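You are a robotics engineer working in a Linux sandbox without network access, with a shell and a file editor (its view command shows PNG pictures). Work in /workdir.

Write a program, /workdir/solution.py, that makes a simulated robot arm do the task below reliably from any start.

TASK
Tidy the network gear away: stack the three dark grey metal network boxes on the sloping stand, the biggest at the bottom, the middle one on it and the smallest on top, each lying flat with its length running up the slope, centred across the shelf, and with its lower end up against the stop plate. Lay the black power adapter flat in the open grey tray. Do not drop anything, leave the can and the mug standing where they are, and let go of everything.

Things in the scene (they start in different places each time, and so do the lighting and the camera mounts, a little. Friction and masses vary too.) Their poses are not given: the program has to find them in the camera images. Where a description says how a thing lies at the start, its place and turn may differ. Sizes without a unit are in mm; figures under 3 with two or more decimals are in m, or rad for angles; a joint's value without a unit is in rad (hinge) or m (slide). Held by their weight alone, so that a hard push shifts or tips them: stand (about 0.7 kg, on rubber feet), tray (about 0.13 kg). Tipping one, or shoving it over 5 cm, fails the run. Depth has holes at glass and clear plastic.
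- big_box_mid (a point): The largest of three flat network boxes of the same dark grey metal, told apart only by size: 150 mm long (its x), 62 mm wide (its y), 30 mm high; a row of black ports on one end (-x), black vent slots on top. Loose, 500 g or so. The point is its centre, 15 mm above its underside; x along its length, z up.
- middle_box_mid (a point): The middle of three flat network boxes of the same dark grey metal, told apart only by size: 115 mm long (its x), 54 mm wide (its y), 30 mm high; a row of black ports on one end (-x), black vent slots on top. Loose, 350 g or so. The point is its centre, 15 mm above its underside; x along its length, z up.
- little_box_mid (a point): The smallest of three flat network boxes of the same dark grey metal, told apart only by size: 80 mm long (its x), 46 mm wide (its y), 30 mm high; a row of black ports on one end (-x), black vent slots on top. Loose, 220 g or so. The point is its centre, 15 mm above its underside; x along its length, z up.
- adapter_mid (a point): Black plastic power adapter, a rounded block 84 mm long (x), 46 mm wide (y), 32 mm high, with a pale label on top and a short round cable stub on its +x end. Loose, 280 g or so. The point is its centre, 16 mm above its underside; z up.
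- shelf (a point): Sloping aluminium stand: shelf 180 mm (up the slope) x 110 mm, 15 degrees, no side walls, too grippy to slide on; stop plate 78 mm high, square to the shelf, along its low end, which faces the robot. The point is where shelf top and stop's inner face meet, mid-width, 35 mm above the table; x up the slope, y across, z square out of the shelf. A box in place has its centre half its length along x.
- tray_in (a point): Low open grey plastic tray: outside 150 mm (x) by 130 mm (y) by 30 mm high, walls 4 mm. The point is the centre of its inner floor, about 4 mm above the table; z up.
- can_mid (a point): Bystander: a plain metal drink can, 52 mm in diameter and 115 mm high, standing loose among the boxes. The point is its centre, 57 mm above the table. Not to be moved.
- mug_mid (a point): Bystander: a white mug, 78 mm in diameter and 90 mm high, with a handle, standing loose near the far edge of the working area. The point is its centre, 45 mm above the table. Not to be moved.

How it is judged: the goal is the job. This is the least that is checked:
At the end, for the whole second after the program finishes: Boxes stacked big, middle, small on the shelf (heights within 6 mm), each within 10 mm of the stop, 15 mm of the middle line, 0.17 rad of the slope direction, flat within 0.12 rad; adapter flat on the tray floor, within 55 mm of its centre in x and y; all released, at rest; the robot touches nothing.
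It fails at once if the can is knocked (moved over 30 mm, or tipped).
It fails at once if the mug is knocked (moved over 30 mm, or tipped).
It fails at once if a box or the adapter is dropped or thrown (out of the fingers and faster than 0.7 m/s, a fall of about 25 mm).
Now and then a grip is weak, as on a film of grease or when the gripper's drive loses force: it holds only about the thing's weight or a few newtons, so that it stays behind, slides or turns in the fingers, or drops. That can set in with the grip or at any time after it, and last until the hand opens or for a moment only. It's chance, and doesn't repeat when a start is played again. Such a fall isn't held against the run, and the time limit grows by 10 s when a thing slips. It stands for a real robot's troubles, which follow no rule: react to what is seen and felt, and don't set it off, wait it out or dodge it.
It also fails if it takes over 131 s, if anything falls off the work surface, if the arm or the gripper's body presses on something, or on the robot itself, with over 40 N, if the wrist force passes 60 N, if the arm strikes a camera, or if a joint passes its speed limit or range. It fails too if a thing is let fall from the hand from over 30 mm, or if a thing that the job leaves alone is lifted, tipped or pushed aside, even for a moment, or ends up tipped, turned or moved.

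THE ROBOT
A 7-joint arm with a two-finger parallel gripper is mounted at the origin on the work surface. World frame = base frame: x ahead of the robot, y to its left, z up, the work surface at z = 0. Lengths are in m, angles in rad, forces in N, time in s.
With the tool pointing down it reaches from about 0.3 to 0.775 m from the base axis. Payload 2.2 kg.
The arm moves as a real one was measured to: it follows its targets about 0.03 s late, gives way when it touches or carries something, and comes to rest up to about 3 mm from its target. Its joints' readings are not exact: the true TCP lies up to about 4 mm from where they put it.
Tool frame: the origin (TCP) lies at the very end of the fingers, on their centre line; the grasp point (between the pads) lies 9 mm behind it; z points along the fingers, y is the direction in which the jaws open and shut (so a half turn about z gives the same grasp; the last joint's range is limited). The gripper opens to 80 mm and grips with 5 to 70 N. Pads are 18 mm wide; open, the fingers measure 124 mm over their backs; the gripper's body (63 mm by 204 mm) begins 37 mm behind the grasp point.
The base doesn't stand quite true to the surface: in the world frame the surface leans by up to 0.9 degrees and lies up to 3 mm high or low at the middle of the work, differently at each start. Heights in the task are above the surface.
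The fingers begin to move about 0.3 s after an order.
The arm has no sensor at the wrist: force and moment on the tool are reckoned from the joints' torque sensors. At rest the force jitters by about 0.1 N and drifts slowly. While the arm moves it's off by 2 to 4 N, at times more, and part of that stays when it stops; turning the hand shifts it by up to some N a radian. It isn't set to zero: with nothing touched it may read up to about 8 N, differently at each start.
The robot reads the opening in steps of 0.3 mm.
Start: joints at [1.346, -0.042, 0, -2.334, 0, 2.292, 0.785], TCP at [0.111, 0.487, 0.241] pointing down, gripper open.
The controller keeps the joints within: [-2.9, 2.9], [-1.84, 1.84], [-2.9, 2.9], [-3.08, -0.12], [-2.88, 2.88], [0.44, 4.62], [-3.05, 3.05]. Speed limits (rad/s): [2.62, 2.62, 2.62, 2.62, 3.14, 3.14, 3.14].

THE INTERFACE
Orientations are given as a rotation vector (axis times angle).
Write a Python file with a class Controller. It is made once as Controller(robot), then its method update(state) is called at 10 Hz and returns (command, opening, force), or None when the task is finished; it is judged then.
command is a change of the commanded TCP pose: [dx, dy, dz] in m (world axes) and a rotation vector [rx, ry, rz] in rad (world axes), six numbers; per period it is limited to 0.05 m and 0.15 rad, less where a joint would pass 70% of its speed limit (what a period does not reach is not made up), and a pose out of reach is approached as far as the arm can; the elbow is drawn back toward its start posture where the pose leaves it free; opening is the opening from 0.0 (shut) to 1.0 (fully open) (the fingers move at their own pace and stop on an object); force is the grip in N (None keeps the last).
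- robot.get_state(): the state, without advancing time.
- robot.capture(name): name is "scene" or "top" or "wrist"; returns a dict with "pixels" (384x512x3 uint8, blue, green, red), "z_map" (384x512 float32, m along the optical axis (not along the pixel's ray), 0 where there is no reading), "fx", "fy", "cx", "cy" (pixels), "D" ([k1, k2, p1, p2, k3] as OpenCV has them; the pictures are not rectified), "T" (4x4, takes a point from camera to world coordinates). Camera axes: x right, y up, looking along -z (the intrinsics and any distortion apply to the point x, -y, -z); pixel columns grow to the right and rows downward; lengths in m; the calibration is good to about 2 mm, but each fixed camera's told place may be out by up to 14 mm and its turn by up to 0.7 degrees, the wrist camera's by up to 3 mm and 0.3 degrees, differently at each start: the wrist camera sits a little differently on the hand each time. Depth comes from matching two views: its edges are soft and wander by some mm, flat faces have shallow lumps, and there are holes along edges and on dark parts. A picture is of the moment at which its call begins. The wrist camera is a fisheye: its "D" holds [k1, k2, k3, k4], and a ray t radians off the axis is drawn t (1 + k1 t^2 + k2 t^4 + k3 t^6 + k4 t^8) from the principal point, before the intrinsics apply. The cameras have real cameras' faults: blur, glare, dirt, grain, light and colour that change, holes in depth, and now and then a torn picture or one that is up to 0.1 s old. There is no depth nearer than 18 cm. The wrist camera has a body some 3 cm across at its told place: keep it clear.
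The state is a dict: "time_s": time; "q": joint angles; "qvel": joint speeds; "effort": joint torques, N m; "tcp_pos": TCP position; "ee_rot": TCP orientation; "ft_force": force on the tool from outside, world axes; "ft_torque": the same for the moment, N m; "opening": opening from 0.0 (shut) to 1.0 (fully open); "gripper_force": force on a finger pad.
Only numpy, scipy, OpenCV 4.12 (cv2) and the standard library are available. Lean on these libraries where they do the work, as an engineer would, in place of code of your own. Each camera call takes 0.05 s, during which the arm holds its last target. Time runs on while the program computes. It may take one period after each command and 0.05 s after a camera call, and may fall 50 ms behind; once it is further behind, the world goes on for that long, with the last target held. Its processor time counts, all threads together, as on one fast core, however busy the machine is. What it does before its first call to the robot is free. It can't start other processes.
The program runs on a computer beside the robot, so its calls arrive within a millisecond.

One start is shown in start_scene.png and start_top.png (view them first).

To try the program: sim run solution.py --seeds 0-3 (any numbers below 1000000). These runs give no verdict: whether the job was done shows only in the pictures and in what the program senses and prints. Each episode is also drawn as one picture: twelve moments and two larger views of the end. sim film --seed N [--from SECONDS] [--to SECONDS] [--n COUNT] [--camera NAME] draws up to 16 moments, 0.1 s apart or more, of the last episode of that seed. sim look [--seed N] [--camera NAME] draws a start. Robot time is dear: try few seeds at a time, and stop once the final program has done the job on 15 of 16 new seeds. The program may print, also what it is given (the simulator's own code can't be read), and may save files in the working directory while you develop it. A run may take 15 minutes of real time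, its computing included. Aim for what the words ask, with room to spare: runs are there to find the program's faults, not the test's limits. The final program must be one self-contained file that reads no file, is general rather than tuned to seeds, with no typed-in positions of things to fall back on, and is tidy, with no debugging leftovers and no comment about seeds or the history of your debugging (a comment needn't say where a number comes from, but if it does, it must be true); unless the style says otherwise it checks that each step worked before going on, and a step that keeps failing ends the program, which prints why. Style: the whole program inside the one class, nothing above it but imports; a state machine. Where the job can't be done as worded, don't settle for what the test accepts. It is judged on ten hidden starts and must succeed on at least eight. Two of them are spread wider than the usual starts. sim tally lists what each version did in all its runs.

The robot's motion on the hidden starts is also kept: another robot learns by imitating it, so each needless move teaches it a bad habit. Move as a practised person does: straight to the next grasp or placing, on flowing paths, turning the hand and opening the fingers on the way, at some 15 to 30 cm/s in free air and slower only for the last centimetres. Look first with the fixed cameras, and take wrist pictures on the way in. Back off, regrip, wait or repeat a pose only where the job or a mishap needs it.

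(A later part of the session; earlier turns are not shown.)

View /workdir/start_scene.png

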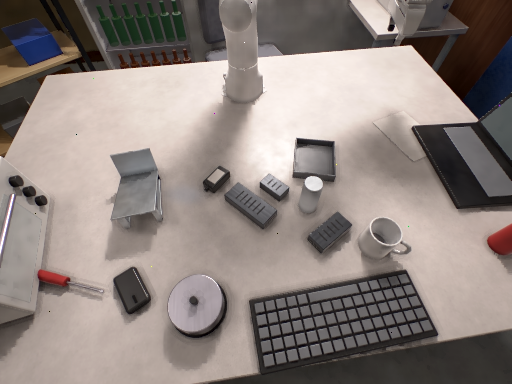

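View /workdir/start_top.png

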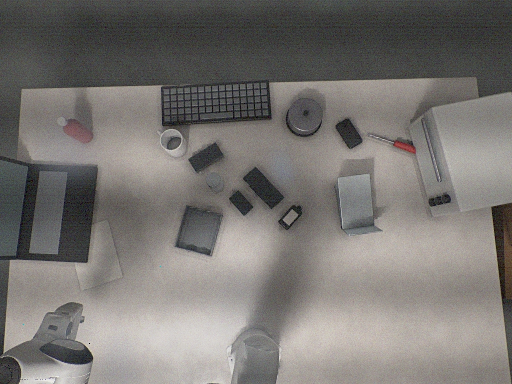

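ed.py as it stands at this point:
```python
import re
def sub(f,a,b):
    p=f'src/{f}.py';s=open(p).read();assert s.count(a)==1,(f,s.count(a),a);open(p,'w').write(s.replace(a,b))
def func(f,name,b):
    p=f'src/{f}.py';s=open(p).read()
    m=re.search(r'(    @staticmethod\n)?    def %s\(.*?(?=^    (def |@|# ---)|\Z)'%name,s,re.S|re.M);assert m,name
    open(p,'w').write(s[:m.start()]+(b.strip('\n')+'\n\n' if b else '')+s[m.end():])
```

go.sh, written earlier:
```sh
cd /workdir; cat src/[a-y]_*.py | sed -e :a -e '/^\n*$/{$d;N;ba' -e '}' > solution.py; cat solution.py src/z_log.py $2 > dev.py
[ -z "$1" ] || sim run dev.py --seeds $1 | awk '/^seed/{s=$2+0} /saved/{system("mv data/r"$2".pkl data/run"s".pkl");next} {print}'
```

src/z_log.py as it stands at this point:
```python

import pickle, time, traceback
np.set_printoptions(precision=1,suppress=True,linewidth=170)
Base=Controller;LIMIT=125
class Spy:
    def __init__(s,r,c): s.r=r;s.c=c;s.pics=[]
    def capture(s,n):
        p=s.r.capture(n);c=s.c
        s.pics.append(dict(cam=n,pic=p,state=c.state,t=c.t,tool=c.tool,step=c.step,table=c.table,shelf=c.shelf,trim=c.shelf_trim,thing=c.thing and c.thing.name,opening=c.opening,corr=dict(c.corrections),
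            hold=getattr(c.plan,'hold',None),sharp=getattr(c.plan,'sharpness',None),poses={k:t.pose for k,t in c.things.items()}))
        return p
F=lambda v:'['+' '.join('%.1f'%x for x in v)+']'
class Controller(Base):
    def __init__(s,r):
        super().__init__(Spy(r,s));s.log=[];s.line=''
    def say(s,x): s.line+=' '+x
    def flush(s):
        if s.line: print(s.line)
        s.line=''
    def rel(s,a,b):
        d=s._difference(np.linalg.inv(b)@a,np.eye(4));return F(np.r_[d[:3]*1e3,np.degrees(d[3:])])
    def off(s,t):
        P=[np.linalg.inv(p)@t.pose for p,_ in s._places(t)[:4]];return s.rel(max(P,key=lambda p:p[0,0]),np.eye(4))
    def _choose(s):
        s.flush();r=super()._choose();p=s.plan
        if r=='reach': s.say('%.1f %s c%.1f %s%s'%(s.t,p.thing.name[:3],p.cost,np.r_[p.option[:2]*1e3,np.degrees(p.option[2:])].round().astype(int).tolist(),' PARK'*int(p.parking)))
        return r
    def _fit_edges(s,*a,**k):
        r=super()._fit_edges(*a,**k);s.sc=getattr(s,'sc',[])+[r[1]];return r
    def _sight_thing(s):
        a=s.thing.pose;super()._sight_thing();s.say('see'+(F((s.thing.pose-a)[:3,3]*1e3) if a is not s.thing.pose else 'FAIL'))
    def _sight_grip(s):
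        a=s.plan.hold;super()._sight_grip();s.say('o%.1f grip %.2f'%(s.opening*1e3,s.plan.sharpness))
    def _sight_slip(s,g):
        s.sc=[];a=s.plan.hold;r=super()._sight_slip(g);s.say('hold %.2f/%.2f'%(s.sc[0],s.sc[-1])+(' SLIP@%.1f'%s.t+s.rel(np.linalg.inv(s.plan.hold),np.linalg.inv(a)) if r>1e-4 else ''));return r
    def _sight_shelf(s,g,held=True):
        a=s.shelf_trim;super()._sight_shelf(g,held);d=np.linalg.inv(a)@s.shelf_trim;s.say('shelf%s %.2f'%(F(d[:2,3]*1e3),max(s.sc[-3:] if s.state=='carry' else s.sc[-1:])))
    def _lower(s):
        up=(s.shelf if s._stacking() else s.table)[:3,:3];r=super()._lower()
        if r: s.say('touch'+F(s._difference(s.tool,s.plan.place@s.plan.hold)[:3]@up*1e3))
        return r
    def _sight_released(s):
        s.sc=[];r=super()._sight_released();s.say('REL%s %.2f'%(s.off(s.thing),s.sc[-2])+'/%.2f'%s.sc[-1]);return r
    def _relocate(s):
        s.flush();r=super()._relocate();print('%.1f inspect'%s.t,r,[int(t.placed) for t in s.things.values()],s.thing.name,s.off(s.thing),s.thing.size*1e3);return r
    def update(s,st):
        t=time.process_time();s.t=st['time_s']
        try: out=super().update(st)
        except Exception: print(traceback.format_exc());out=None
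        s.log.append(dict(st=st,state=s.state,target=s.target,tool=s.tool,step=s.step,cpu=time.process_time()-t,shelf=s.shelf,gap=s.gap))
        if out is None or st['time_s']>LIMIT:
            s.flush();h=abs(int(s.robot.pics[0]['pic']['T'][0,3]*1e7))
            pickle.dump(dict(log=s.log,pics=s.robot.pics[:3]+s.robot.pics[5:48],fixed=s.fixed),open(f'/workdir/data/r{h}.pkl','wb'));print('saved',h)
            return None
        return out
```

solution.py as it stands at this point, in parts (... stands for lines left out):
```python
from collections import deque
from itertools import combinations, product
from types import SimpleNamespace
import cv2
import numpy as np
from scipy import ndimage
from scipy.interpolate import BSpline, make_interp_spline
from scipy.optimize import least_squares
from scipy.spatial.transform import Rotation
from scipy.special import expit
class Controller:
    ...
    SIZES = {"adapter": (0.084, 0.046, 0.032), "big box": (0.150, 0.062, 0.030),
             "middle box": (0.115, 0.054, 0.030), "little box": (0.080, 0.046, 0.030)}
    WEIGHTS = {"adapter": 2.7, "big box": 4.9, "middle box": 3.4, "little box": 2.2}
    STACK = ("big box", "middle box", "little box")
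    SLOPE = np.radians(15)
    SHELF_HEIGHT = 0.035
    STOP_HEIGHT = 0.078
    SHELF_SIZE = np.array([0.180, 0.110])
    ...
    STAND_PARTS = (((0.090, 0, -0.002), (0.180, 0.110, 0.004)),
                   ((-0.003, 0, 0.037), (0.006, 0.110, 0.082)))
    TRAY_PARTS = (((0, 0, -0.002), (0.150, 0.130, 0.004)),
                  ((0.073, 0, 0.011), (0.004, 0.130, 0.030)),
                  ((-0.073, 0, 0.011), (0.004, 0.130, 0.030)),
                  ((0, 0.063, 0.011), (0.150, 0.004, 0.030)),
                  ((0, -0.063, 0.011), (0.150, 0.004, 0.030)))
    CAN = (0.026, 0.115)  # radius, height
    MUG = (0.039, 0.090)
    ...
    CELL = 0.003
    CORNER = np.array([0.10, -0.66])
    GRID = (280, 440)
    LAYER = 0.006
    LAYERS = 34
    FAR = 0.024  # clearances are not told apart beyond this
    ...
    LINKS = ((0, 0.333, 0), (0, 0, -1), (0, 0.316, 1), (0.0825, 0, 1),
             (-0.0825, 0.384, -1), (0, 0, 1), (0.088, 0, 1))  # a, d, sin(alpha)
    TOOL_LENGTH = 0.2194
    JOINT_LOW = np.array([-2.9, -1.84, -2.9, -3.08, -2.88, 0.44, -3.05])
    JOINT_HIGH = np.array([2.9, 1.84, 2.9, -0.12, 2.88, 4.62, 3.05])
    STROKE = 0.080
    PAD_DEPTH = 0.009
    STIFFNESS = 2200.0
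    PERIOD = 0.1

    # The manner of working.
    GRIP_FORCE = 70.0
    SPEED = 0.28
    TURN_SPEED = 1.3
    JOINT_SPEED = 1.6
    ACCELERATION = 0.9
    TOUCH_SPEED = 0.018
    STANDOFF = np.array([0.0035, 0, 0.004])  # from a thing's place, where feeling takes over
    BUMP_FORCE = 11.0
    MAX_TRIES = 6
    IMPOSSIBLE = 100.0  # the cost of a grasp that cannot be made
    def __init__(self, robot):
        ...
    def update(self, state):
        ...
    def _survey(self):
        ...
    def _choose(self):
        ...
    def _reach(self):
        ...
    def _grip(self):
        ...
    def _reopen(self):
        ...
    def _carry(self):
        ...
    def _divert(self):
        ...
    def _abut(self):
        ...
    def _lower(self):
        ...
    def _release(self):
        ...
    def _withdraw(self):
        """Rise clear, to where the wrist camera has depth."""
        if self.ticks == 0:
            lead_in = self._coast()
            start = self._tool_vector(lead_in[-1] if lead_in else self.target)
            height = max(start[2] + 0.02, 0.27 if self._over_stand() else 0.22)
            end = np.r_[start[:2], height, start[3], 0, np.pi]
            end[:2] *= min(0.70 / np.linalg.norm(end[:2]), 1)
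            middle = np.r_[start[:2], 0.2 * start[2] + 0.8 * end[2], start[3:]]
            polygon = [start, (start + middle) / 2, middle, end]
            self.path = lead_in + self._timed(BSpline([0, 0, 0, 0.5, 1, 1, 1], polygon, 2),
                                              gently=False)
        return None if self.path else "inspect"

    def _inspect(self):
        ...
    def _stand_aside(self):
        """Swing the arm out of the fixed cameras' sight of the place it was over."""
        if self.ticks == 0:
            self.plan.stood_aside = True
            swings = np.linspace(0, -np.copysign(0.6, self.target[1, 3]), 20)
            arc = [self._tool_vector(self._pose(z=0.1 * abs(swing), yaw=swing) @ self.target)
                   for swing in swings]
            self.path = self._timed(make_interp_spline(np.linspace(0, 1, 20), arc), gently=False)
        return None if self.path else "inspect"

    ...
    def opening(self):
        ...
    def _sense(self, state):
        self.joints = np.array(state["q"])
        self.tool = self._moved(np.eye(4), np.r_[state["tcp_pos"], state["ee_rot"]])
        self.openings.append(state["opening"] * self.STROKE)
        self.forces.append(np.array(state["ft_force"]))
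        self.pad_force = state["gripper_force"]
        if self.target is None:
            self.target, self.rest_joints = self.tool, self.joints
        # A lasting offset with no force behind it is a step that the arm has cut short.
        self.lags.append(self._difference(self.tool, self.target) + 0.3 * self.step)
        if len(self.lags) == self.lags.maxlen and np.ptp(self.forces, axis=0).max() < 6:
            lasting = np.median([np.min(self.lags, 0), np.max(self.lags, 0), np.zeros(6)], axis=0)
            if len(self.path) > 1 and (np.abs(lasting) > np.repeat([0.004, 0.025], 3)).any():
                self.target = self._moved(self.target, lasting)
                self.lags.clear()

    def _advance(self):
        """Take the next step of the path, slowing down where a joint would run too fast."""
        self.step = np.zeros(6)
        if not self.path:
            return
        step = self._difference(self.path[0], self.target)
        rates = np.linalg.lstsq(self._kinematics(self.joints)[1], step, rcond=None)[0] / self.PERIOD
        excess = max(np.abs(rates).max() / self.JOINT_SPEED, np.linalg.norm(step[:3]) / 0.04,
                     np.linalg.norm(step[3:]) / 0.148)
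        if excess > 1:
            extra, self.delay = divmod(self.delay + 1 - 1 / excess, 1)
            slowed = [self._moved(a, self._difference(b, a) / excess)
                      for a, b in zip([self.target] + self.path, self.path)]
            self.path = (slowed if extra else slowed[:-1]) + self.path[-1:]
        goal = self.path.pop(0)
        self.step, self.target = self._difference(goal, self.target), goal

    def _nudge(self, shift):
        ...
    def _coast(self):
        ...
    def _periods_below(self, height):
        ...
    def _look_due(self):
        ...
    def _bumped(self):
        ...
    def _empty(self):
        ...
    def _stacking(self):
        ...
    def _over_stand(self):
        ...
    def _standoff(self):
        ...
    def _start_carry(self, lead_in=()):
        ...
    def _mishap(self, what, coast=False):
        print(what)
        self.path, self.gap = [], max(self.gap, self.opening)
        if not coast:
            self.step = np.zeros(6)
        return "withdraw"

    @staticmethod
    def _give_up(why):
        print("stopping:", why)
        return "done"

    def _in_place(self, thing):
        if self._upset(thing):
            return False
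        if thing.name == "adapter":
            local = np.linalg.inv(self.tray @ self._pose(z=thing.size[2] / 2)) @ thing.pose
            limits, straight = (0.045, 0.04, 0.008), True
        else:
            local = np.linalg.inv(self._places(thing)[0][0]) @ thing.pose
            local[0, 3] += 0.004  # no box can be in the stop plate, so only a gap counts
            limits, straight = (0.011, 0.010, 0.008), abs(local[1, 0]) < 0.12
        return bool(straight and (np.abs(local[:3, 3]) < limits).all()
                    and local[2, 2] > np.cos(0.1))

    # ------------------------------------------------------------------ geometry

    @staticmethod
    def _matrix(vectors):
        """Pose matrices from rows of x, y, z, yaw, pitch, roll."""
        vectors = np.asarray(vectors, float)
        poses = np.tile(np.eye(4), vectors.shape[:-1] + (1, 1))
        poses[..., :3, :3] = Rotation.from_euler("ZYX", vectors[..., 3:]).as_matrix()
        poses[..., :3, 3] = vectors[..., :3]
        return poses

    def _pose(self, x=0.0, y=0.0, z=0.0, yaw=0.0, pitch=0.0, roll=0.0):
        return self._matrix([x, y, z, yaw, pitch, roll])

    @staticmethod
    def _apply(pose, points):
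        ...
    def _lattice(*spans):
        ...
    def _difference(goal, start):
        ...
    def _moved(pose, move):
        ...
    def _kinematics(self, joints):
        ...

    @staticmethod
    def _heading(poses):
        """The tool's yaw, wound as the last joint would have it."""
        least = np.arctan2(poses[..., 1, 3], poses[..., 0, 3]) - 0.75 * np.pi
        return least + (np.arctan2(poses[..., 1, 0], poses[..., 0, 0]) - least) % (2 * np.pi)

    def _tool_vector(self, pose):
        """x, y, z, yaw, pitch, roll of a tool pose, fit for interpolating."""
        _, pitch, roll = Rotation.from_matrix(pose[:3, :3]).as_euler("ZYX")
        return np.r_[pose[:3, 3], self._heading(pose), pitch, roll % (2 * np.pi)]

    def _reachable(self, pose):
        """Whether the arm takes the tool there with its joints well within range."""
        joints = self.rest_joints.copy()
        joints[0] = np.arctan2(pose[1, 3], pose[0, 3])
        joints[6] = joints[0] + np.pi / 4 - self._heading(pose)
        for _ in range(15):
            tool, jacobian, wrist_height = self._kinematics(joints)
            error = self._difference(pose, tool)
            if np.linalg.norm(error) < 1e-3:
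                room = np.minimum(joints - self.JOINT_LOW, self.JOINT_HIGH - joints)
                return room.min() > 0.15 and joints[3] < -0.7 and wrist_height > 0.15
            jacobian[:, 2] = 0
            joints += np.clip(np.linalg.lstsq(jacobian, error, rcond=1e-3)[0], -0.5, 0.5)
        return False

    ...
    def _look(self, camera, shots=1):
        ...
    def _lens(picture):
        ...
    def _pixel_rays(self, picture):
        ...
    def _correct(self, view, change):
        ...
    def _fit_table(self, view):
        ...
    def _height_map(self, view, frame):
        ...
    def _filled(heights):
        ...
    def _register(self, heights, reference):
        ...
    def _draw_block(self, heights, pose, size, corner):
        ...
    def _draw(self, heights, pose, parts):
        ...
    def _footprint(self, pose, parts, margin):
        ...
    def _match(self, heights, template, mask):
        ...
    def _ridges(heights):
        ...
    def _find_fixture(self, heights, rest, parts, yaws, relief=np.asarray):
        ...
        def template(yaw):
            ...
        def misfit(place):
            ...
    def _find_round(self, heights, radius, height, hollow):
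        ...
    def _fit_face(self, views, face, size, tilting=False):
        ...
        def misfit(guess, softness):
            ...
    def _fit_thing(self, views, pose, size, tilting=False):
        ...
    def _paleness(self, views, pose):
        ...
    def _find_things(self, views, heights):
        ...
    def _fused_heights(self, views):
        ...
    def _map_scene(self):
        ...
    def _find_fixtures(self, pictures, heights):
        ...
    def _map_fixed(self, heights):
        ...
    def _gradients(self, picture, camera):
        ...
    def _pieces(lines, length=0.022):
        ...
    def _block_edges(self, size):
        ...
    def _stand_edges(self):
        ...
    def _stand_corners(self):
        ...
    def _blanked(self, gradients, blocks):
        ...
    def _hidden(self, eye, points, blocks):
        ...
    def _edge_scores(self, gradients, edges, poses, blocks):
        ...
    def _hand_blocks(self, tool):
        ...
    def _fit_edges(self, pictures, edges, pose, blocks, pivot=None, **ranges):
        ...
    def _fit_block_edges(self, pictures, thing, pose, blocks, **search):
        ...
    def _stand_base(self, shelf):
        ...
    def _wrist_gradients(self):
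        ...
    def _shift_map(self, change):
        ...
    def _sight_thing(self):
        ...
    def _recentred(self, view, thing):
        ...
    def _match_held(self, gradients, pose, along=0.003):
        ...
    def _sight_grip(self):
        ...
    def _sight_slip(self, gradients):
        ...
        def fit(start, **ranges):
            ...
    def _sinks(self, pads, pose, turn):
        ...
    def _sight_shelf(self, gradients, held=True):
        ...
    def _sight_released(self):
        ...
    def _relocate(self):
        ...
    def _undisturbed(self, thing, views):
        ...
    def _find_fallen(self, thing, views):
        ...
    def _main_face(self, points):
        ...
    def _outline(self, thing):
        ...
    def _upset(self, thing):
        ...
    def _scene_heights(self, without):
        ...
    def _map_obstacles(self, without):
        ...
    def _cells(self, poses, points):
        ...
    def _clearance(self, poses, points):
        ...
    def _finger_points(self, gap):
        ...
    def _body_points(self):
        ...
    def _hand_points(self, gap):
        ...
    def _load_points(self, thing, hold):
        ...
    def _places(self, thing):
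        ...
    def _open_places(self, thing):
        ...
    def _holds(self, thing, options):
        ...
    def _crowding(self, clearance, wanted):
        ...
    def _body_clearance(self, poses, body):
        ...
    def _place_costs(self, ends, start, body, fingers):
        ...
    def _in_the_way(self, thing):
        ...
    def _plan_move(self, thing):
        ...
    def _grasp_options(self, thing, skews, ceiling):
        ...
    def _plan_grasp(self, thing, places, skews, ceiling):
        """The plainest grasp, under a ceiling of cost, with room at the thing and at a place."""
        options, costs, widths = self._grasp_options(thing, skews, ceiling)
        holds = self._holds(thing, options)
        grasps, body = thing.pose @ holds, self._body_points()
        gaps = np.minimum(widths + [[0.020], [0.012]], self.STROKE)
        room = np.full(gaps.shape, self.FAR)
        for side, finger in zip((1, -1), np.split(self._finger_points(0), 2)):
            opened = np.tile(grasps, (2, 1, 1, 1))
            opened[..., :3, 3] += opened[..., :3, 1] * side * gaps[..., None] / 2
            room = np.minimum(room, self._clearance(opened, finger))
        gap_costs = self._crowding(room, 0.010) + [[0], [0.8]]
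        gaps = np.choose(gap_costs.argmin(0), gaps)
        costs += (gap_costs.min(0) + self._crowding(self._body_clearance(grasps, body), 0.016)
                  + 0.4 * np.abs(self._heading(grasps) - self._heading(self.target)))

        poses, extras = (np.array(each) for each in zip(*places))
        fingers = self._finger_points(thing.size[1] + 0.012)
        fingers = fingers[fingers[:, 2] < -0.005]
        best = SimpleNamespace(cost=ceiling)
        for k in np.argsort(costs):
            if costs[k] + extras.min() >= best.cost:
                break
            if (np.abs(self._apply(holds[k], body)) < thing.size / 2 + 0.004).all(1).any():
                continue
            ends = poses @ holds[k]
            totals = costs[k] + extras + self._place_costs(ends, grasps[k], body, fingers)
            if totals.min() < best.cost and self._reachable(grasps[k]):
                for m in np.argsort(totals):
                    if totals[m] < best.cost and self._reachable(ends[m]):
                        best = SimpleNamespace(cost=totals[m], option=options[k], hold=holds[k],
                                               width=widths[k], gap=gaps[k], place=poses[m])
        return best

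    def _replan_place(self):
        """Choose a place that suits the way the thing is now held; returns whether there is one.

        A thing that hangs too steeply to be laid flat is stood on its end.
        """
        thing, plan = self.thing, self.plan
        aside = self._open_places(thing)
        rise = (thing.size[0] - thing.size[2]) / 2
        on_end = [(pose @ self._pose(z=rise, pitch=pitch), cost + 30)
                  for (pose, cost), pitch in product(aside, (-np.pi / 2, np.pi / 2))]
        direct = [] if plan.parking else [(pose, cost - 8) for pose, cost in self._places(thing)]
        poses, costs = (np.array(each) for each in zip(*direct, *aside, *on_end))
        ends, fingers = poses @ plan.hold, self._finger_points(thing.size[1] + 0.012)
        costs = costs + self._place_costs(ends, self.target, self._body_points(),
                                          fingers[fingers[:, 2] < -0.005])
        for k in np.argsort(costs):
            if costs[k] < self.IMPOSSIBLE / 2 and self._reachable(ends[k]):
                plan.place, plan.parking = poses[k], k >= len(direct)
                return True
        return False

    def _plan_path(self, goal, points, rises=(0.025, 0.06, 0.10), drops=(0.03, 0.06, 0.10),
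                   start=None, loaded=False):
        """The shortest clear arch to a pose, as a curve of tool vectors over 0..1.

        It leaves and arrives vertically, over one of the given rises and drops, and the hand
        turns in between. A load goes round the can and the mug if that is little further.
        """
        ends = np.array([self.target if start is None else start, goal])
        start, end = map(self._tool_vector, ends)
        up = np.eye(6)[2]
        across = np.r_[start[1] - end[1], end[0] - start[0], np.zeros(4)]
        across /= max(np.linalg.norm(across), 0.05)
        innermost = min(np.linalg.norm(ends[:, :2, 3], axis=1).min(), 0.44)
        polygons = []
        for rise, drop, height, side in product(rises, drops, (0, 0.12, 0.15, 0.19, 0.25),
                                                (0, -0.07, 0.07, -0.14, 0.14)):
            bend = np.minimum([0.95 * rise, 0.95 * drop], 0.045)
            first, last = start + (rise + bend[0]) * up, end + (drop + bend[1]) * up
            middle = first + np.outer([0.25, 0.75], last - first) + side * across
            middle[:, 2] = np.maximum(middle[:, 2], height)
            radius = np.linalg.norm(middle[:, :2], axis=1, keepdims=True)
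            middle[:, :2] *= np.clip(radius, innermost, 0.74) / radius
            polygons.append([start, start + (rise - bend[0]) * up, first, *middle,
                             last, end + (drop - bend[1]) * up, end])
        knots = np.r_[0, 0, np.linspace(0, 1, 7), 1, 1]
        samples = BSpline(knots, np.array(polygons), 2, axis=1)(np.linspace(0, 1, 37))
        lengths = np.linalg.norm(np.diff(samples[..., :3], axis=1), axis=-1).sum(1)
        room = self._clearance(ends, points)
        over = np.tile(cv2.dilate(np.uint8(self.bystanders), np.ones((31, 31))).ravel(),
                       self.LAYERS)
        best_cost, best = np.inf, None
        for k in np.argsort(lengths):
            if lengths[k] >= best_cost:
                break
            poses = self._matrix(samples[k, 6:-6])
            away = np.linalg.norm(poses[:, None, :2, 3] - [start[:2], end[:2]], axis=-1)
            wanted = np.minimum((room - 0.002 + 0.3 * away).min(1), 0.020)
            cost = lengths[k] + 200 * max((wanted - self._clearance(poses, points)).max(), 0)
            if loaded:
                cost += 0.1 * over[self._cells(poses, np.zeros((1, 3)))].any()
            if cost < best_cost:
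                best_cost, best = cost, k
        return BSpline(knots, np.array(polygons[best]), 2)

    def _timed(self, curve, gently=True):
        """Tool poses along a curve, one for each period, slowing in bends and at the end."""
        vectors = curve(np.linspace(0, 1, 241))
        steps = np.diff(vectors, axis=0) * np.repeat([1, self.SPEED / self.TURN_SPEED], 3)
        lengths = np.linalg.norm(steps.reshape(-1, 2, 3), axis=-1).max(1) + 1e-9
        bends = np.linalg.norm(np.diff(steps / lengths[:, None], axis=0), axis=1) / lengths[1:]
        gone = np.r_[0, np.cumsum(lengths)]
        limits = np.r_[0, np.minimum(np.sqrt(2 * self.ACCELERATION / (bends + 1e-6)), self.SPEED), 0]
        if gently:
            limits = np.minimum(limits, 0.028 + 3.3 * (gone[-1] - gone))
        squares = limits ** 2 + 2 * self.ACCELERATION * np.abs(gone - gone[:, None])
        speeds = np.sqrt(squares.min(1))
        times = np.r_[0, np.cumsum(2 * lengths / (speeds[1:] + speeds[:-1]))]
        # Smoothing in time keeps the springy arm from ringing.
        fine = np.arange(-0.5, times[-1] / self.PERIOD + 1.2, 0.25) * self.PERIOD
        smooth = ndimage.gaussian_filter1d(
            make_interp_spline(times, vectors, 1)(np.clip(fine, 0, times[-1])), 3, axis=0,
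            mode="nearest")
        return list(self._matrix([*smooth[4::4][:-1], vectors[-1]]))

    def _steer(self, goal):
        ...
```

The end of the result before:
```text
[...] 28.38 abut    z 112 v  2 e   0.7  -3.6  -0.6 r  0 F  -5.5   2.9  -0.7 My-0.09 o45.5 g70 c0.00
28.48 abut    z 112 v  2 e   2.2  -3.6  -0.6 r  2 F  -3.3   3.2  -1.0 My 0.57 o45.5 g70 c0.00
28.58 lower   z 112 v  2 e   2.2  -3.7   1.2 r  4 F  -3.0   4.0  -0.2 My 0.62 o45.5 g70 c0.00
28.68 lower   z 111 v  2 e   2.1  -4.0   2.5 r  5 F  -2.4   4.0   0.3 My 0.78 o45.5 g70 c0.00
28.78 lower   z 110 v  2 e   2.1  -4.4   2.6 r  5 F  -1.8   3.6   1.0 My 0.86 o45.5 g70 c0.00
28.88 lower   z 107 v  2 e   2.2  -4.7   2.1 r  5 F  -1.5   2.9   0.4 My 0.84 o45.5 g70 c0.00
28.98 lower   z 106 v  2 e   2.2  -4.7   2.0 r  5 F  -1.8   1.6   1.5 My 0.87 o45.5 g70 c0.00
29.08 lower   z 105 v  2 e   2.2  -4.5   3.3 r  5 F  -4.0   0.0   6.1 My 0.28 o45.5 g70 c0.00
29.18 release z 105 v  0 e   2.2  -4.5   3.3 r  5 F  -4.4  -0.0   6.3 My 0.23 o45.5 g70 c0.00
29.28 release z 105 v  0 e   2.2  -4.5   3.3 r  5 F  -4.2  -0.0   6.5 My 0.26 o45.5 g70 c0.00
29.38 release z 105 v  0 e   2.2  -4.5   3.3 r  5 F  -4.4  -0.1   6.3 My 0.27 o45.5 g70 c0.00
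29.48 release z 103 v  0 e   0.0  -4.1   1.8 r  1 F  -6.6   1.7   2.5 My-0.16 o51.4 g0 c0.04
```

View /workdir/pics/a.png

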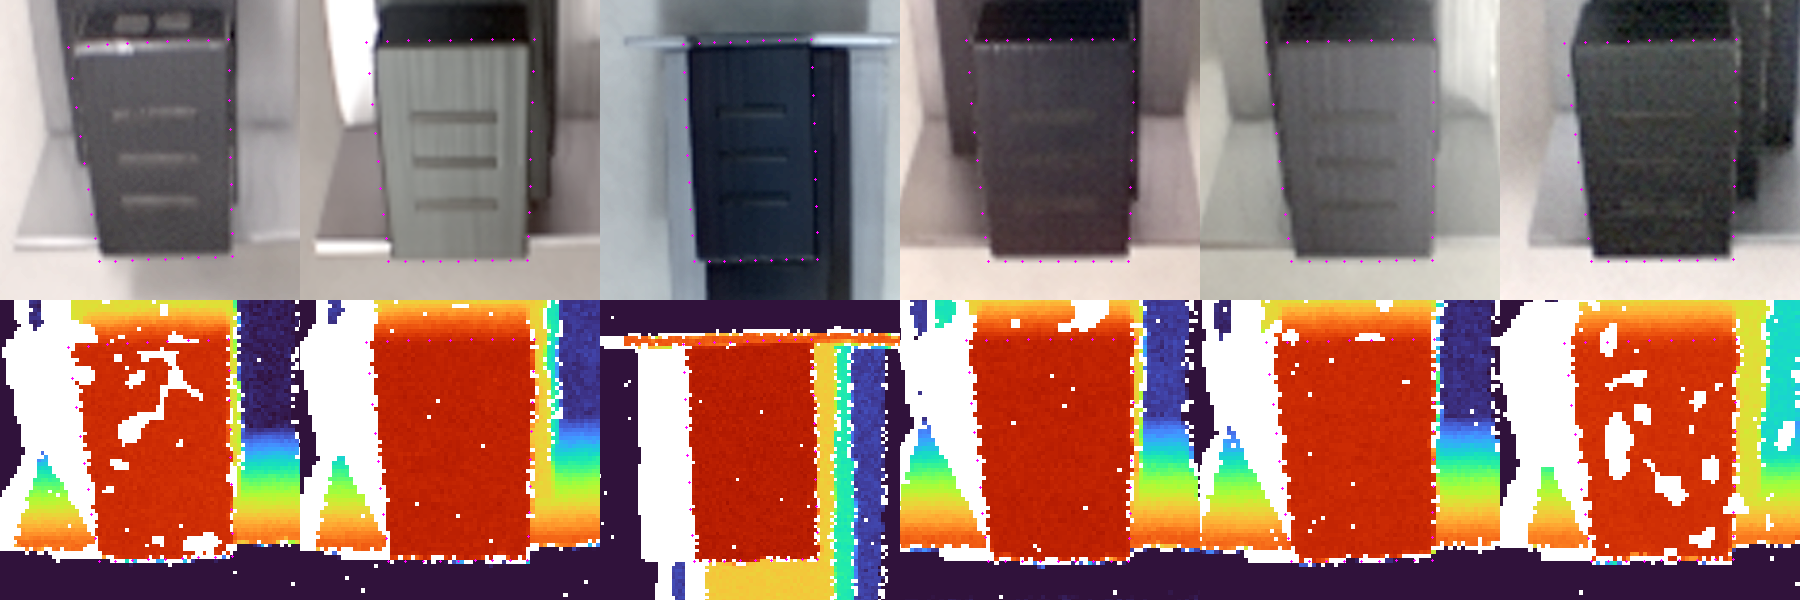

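```bash
cd /workdir; python3 - <<'E'
from ed import *
func('c_geom','_heading','''
    @staticmethod
    def _heading(poses):
        """The tool's turn about its own axis, wound as the last joint would have it."""
        least = np.arctan2(poses[..., 1, 3], poses[..., 0, 3]) - 0.75 * np.pi
        turn = np.arctan2(poses[..., 1, 0] + poses[..., 0, 1], poses[..., 0, 0] - poses[..., 1, 1])
        return least + (turn - least) % (2 * np.pi)
''')
func('c_geom','_tool_vector','''
    def _tool_vector(self, pose):
        """A tool pose fit for interpolating: x, y, z, tilt about world x and y, heading."""
        heading = self._heading(pose)
        tilt = self._difference(pose, self._pose(yaw=heading, roll=np.pi))[3:5]
        return np.r_[pose[:3, 3], tilt, heading]

    def _tool_poses(self, vectors):
        """Tool poses from rows of tool vectors."""
        poses = self._matrix(np.c_[vectors[:, [0, 1, 2, 5]], [(0, np.pi)] * len(vectors)])
        tilts = Rotation.from_rotvec(vectors[:, 3:] * [1, 1, 0]).as_matrix()
        poses[:, :3, :3] = tilts @ poses[:, :3, :3]
        return poses
''')
sub('c_geom','''    def _reachable(self, pose):
        """Whether the arm takes the tool there with its joints well within range."""''','''    def _strain(self, pose):
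        """Cost of the arm's posture at a tool pose: a straightened wrist swings the elbow."""''')
sub('c_geom','''                return room.min() > 0.15 and joints[3] < -0.7 and wrist_height > 0.15
''','''                if room.min() > 0.15 and joints[3] < -0.7 and wrist_height > 0.15:
                    return 4 * max(joints[5] - 2.85, 0) + 2 * max(0.5 - room[6], 0)
                break
''')
sub('c_geom','        return False\n','        return self.IMPOSSIBLE\n')
sub('e_plan','''            if totals.min() < best.cost and self._reachable(grasps[k]):
                for m in np.argsort(totals):
                    if totals[m] < best.cost and self._reachable(ends[m]):
                        best = SimpleNamespace(cost=totals[m], option=options[k], hold=holds[k],
                                               width=widths[k], gap=gaps[k], place=poses[m])
        return best
''','''            if totals.min() < best.cost:
                cost, m = self._cheapest(ends, totals + self._strain(grasps[k]), best.cost)
                if m is not None:
                    best = SimpleNamespace(cost=cost, option=options[k], hold=holds[k],
                                           width=widths[k], gap=gaps[k], place=poses[m])
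        return best

    def _cheapest(self, poses, costs, ceiling):
        """Cost and index of the best of some tool poses, strain included, under a ceiling."""
        best = None
        for k in np.argsort(costs):
            if costs[k] < ceiling and (cost := costs[k] + self._strain(poses[k])) < ceiling:
                ceiling, best = cost, k
        return ceiling, best
''')
sub('e_plan','''        for k in np.argsort(costs):
            if costs[k] < self.IMPOSSIBLE / 2 and self._reachable(ends[k]):
                plan.place, plan.parking = poses[k], k >= len(direct)
                return True
        return False
''','''        _, best = self._cheapest(ends, costs, 0.8 * self.IMPOSSIBLE)
        if best is not None:
            plan.place, plan.parking = poses[best], best >= len(direct)
        return best is not None
''')
sub('e_plan','self._matrix(samples[k, 6:-6])','self._tool_poses(samples[k, 6:-6])')
sub('e_plan','self._matrix([*smooth[4::4][:-1], vectors[-1]])','self._tool_poses(np.vstack([smooth[4::4][:-1], vectors[-1]]))')
sub('b_states','np.r_[start[:2], height, start[3], 0, np.pi]','np.r_[start[:2], height, np.clip(start[3:5], -0.2, 0.2), start[5]]')
sub('b_states','np.abs(rates).max() / self.JOINT_SPEED','np.abs(rates / self.JOINT_SPEEDS).max()')
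sub('a_head','JOINT_SPEED = 1.6','JOINT_SPEEDS = np.array([1.3, 1.3, 1.3, 1.3, 1.6, 1.6, 1.7])')
sub('b_states','''            if len(self.path) > 1 and (np.abs(lasting) > np.repeat([0.004, 0.025], 3)).any():''','''            usual = [0.002, 0.002, 0.003, 0.02, 0.02, 0.02] + 0.15 * np.linalg.norm(self.step[:3])
            if len(self.path) > 1 and (np.abs(lasting) > usual).any():''')
sub('z_log',"            s.flush();h=","            s.flush();Q=np.array([l['st']['q'] for l in s.log]);print('q3 %.1f q4 %.2f q6 %.1f q7 %.2f'%(abs(Q[:,2]).max(),Q[:,3].min(),Q[:,5].max(),abs(Q[:,6]).max()));h=")
E
(bash go.sh 3; bash go.sh 7; bash go.sh 19; bash go.sh 0-2) | grep -v -e drawn -e ' run$'
```

```text
seed 3: ran (32.4 s, 0.35 s of it while the program computed)
  peaks (forces smoothed over 0.04 s; joint_speed as a share of its limit): {'wrist_N': 8.61, 'joint_speed': 0.57}
  printed:
     0.0 ada c4.0 [20, 6, 0, 10, 0, 0] see[-1.8 7.9 2.3] see[1.6 -0.8 0.6] o45.2 grip 0.66 hold 0.76/0.76 touch[-0.6 1.3 0.8]
     8.1 big c1.9 [0, 0, 180, 10, 0, 0] see[0.5 0.6 2.8] see[-0.6 -0.6 -0.5] o61.2 grip 0.53 hold 0.72/0.72 shelf[2.0 0.0] 0.41 touch[0.4 -0.3 0.9] shelf[-0.5 -1.3] 0.39 REL[-0.4 -1.7 -2.3 0.1 -0.1 -0.0] 0.68/0.69
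     15.2 mid c7.4 [-18, 6, 0, 0, 25, 0] see[-3.4 2.1 -1.0] see[-0.1 -0.1 0.2] o65.1 grip 0.75 hold 0.80/0.80 hold 0.74/0.74 shelf[0.5 0.4] 0.44 touch[2.1 -0.1 -2.5] shelf[0.5 -0.4] 0.41 REL[-2.2 1.1 -2.9 -0.0 0.1 -0.0] 0.60/0.60
     21.5 lit c4.0 [-28, 0, 0, -20, 0, 0] see[-2.1 1.1 1.6] see[0.8 0.2 0.8] o45.5 grip 0.80 hold 0.90/0.90 hold 0.88/0.88 shelf[-3.2 1.4] 0.28 touch[2.0 0.0 -0.0] shelf[-0.9 0.9] 0.61 REL[-1.2 0.7 -1.5 0.1 0.0 -0.1] 0.81/0.81
    30.9 inspect [] [1, 1, 1, 1] little box [-1.6 -1.3 0.4 -0.3 -0.1 -1.4] [80. 46. 30.]
     shelf[0.9 -0.4] 0.37
    q3 0.6 q4 -2.66 q6 3.0 q7 2.02
seed 7: ran (37.64 s, 0.59 s of it while the program computed)
  peaks (forces smoothed over 0.04 s; joint_speed as a share of its limit): {'wrist_N': 8.37, 'joint_speed': 0.88}
  printed:
     0.0 ada c0.5 [0, 0, 0, 0, 0, 0] see[-0.7 6.0 -1.6] see[0.4 -0.3 0.3] o45.5 grip 0.56 touch[-0.5 1.3 0.4]
    the big box moved 18 mm in the fingers
    the big box moved 15 mm in the fingers
     8.7 big c4.9 [-27, 0, 0, -10, 0, 0] see[1.2 -2.0 0.4] see[0.4 0.2 -0.5] o61.2 grip 0.76 hold 0.28/0.43 SLIP@13.7[-2.4 1.5 -17.6 0.0 0.0 0.0] hold 0.29/0.54 SLIP@14.4[5.7 3.0 6.0 0.0 -5.2 0.0] shelf[0.0 0.0] 0.00 touch[0.6 -1.2 -6.3] shelf[-2.0 -6.8] 0.35 REL[1.4 7.5 -0.5 -0.0 -0.1 -0.0] 0.55/0.55
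     16.3 mid c7.1 [18, 0, 180, 0, 25, 0] see[1.0 -3.5 -0.1] see[0.8 0.5 0.0] o65.4 grip 0.76 hold 0.83/0.83 hold 0.76/0.76 shelf[-1.8 1.3] 0.34 touch[0.5 1.2 5.4] shelf[-2.3 -2.7] 0.54 REL[1.6 4.0 -0.9 -0.0 0.1 -0.1] 0.60/0.62
     24.8 lit c6.2 [-9, 0, 180, 20, 0, 0] see[1.0 -5.3 -0.8] see[0.2 -0.5 0.4] o45.5 grip 0.54 hold 0.78/0.78 hold 0.74/0.74 shelf[-0.0 1.8] 0.29 touch[1.2 -3.0 -3.4] shelf[-0.5 0.5] 0.33 REL[0.9 -2.4 -0.8 -0.2 -0.0 0.2] 0.45/0.45
    36.2 inspect [] [1, 1, 1, 1] little box [-1.8 -1.0 3.7 -0.5 -0.2 -0.2] [80. 46. 30.]
     shelf[1.8 -0.9] 0.31
    q3 2.7 q4 -2.85 q6 3.5 q7 3.05
seed 19: ran (31.46 s, 0.76 s of it while the program computed)
  peaks (forces smoothed over 0.04 s; joint_speed as a share of its limit): {'wrist_N': 7.56, 'joint_speed': 0.45}
  printed:
     0.0 ada c0.9 [0, 0, 0, 0, 0, 0] see[-6.2 -4.6 2.6] see[0.8 -0.2 0.5] o45.5 grip 0.48 touch[-0.5 1.9 4.2]
     8.3 big c1.0 [0, 0, 0, -10, 0, 0] see[-0.3 -3.4 -0.3] see[-0.3 -0.4 -0.5] o61.2 grip 0.60 hold 0.81/0.81 shelf[2.7 -3.0] 0.37 touch[2.1 -0.8 -3.4] shelf[-0.0 0.0] 0.44 REL[-0.7 -1.9 -0.1 0.0 0.0 -0.1] 0.68/0.76
     15.2 mid c6.9 [0, 0, 0, -10, -25, 0] see[0.1 -1.4 -1.6] see[-0.1 0.8 0.4] o65.1 grip 0.69 hold 0.77/0.77 shelf[-0.9 2.3] 0.37 touch[1.3 -0.7 -0.4] shelf[0.0 -0.4] 0.52 REL[1.5 -1.1 -0.7 -0.0 -0.1 0.0] 0.72/0.77
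     21.1 lit c0.2 [0, 0, 0, 0, 0, 0] see[0.5 -2.7 0.3] see[0.4 0.3 0.8] o45.5 grip 0.49 hold 0.73/0.73 shelf[0.5 0.0] 0.27 touch[1.5 -0.4 -0.2] shelf[-0.0 -0.4] 0.42 REL[0.0 -0.7 -0.8 0.0 -0.0 -0.1] 0.55/0.59
    30.0 inspect [] [1, 1, 1, 1] little box [0.6 0.8 1.1 0.4 -0.2 -0.7] [80. 46. 30.]
     shelf[0.9 -0.4] 0.52
    q3 0.7 q4 -2.69 q6 2.8 q7 2.24
seed 0: ran (32.73 s, 0.43 s of it while the program computed)
  peaks (forces smoothed over 0.04 s; joint_speed as a share of its limit): {'wrist_N': 7.91, 'joint_speed': 0.44}
  printed:
     0.0 ada c1.4 [20, 0, 0, 0, 0, 0] see[-4.2 5.8 -10.2] see[1.6 -0.3 0.3] o45.5 grip 0.63 hold 0.72/0.72 touch[-1.0 1.2 -7.0]
     8.6 big c1.1 [0, 0, 0, -10, 0, 0] see[1.6 -3.9 1.2] see[-0.1 -0.2 -0.4] o61.2 grip 0.77 hold 0.79/0.79 shelf[-2.0 -0.8] 0.47 touch[-0.6 -0.4 0.9] shelf[-0.5 -0.5] 0.67 REL[1.8 -2.4 -1.3 0.1 -0.1 -0.1] 0.70/0.81
     15.4 mid c1.7 [0, 0, 0, 10, 0, 0] see[-2.6 -2.1 -0.5] see[-0.1 -0.1 -0.3] o53.2 grip 0.74 hold 0.68/0.68 shelf[-2.3 -0.9] 0.28 touch[0.8 -0.4 -1.2] shelf[-1.4 0.4] 0.43 REL[-1.8 0.0 -1.3 -0.0 -0.1 -0.1] 0.22/0.33
    23.1 inspect [] [1, 1, 1, 0] middle box [0.9 0.0 0.1 0.2 0.1 -0.3] [115.  54.  30.]
     shelf[0.9 1.3] 0.39
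     23.1 lit c0.7 [0, 0, 180, 0, 0, 0] see[2.5 1.1 1.7] see[0.2 0.2 0.1] o45.5 grip 0.66 hold 0.65/0.65 shelf[0.9 -1.3] 0.30 touch[0.8 -0.1 -0.2] shelf[-1.4 0.9] 0.42 REL[1.6 -0.9 -1.2 -0.0 0.1 -0.0] 0.58/0.59
    31.3 inspect [] [1, 1, 1, 1] little box [-1.0 -0.4 0.2 0.0 -0.0 0.4] [80. 46. 30.]
     shelf[0.9 0.5] 0.42
    q3 0.4 q4 -2.61 q6 2.9 q7 2.79
seed 1: ran (30.99 s, 0.34 s of it while the program computed)
  peaks (forces smoothed over 0.04 s; joint_speed as a share of its limit): {'wrist_N': 8.75, 'joint_speed': 0.41}
  printed:
     0.0 ada c1.3 [0, 0, 0, 0, 0, 0] see[0.7 -2.5 7.0] see[0.9 -0.4 0.6] o45.5 grip 0.49
     7.9 big c1.6 [0, 0, 0, 0, 0, 0] see[-1.3 -1.1 -0.6] see[-1.3 -1.0 -0.6] o61.2 grip 0.59 hold 0.74/0.74 shelf[-0.0 -1.5] 0.36 touch[-1.7 -0.5 -1.6] shelf[0.0 -0.0] 0.45 REL[-0.6 0.8 0.3 0.0 -0.1 -0.1] 0.64/0.64
     15.1 mid c0.5 [0, 0, 180, 0, 0, 0] see[1.7 1.1 0.3] see[0.6 -0.4 0.2] o53.2 grip 0.56 hold 0.67/0.67 shelf[-0.5 0.0] 0.46 touch[-1.5 -0.5 0.5] shelf[0.0 -0.0] 0.54 REL[1.5 0.1 -0.9 0.0 0.0 -0.1] 0.66/0.67
     21.4 lit c3.9 [-28, 0, 180, 30, 0, 0] see[-1.0 3.7 0.9] see[0.6 0.4 0.8] o45.5 grip 0.54 hold 0.83/0.83 hold 0.77/0.77 shelf[-1.8 1.3] 0.26 touch[2.5 -0.3 0.8] shelf[0.0 0.0] 0.00 REL[-1.0 -0.2 -0.5 0.0 0.1 -0.1] 0.58/0.60
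    29.5 inspect [] [1, 1, 1, 1] little box [-1.8 -0.9 0.4 0.1 -0.1 2.7] [80. 46. 30.]
     shelf[-0.9 1.4] 0.64
    q3 0.5 q4 -2.62 q6 3.0 q7 1.79
seed 2: ran (35.53 s, 0.57 s of it while the program computed)
  peaks (forces smoothed over 0.04 s; joint_speed as a share of its limit): {'wrist_N': 8.07, 'joint_speed': 0.6}
  printed:
     0.0 ada c2.8 [30, 0, 180, 0, 0, 0] see[-9.1 -3.6 -3.4] see[1.8 -0.0 0.0] o45.5 grip 0.60 hold 0.64/0.64 touch[-1.1 0.0 -3.4]
    the big box slipped out
     7.6 big c3.6 [18, 0, 180, -10, 0, 0] see[1.0 0.4 0.9] see[0.4 -0.4 -0.2] o61.2 grip 0.74
    12.3 inspect [] [1, 0, 0, 0] big box [-40.3 -250.2 -65.7 1.4 -15.0 -11.7] [150.  62.  30.]
     12.3 big c3.7 [18, 0, 180, -10, 0, 0] see[-0.2 0.1 -0.1] see[-0.2 -1.0 -0.2] o61.2 grip 0.74 hold 0.84/0.84 hold 0.87/0.87 shelf[0.0 0.0] 0.15 touch[-2.0 2.1 2.1] shelf[-2.7 -0.8] 0.44 REL[-1.2 -2.3 -0.8 -0.0 0.0 -0.0] 0.75/0.76
     18.1 mid c1.1 [9, 0, 180, 0, 0, 0] see[0.2 2.2 1.9] see[-0.2 0.5 -0.1] o53.2 grip 0.51 hold 0.77/0.77 hold 0.72/0.72 shelf[0.5 -0.9] 0.41 touch[-0.8 2.1 -1.0] shelf[-0.0 0.5] 0.41 REL[1.1 -1.2 0.0 -0.0 0.0 -0.1] 0.65/0.64
     25.9 lit c0.8 [0, 0, 180, 0, 0, 0] see[0.5 2.7 2.0] see[0.3 0.3 -0.2] o45.5 grip 0.43 hold 0.64/0.64 shelf[0.5 -0.4] 0.42 touch[-0.7 1.6 0.0] shelf[0.0 -0.4] 0.50 REL[1.3 -2.2 -1.1 -0.0 0.0 -0.1] 0.60/0.62
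    34.1 inspect [] [1, 1, 1, 1] little box [-2.1 -2.8 0.2 -0.3 0.5 -0.4] [80. 46. 30.]
     shelf[0.0 0.5] 0.48
    q3 0.7 q4 -2.62 q6 3.1 q7 1.53
```

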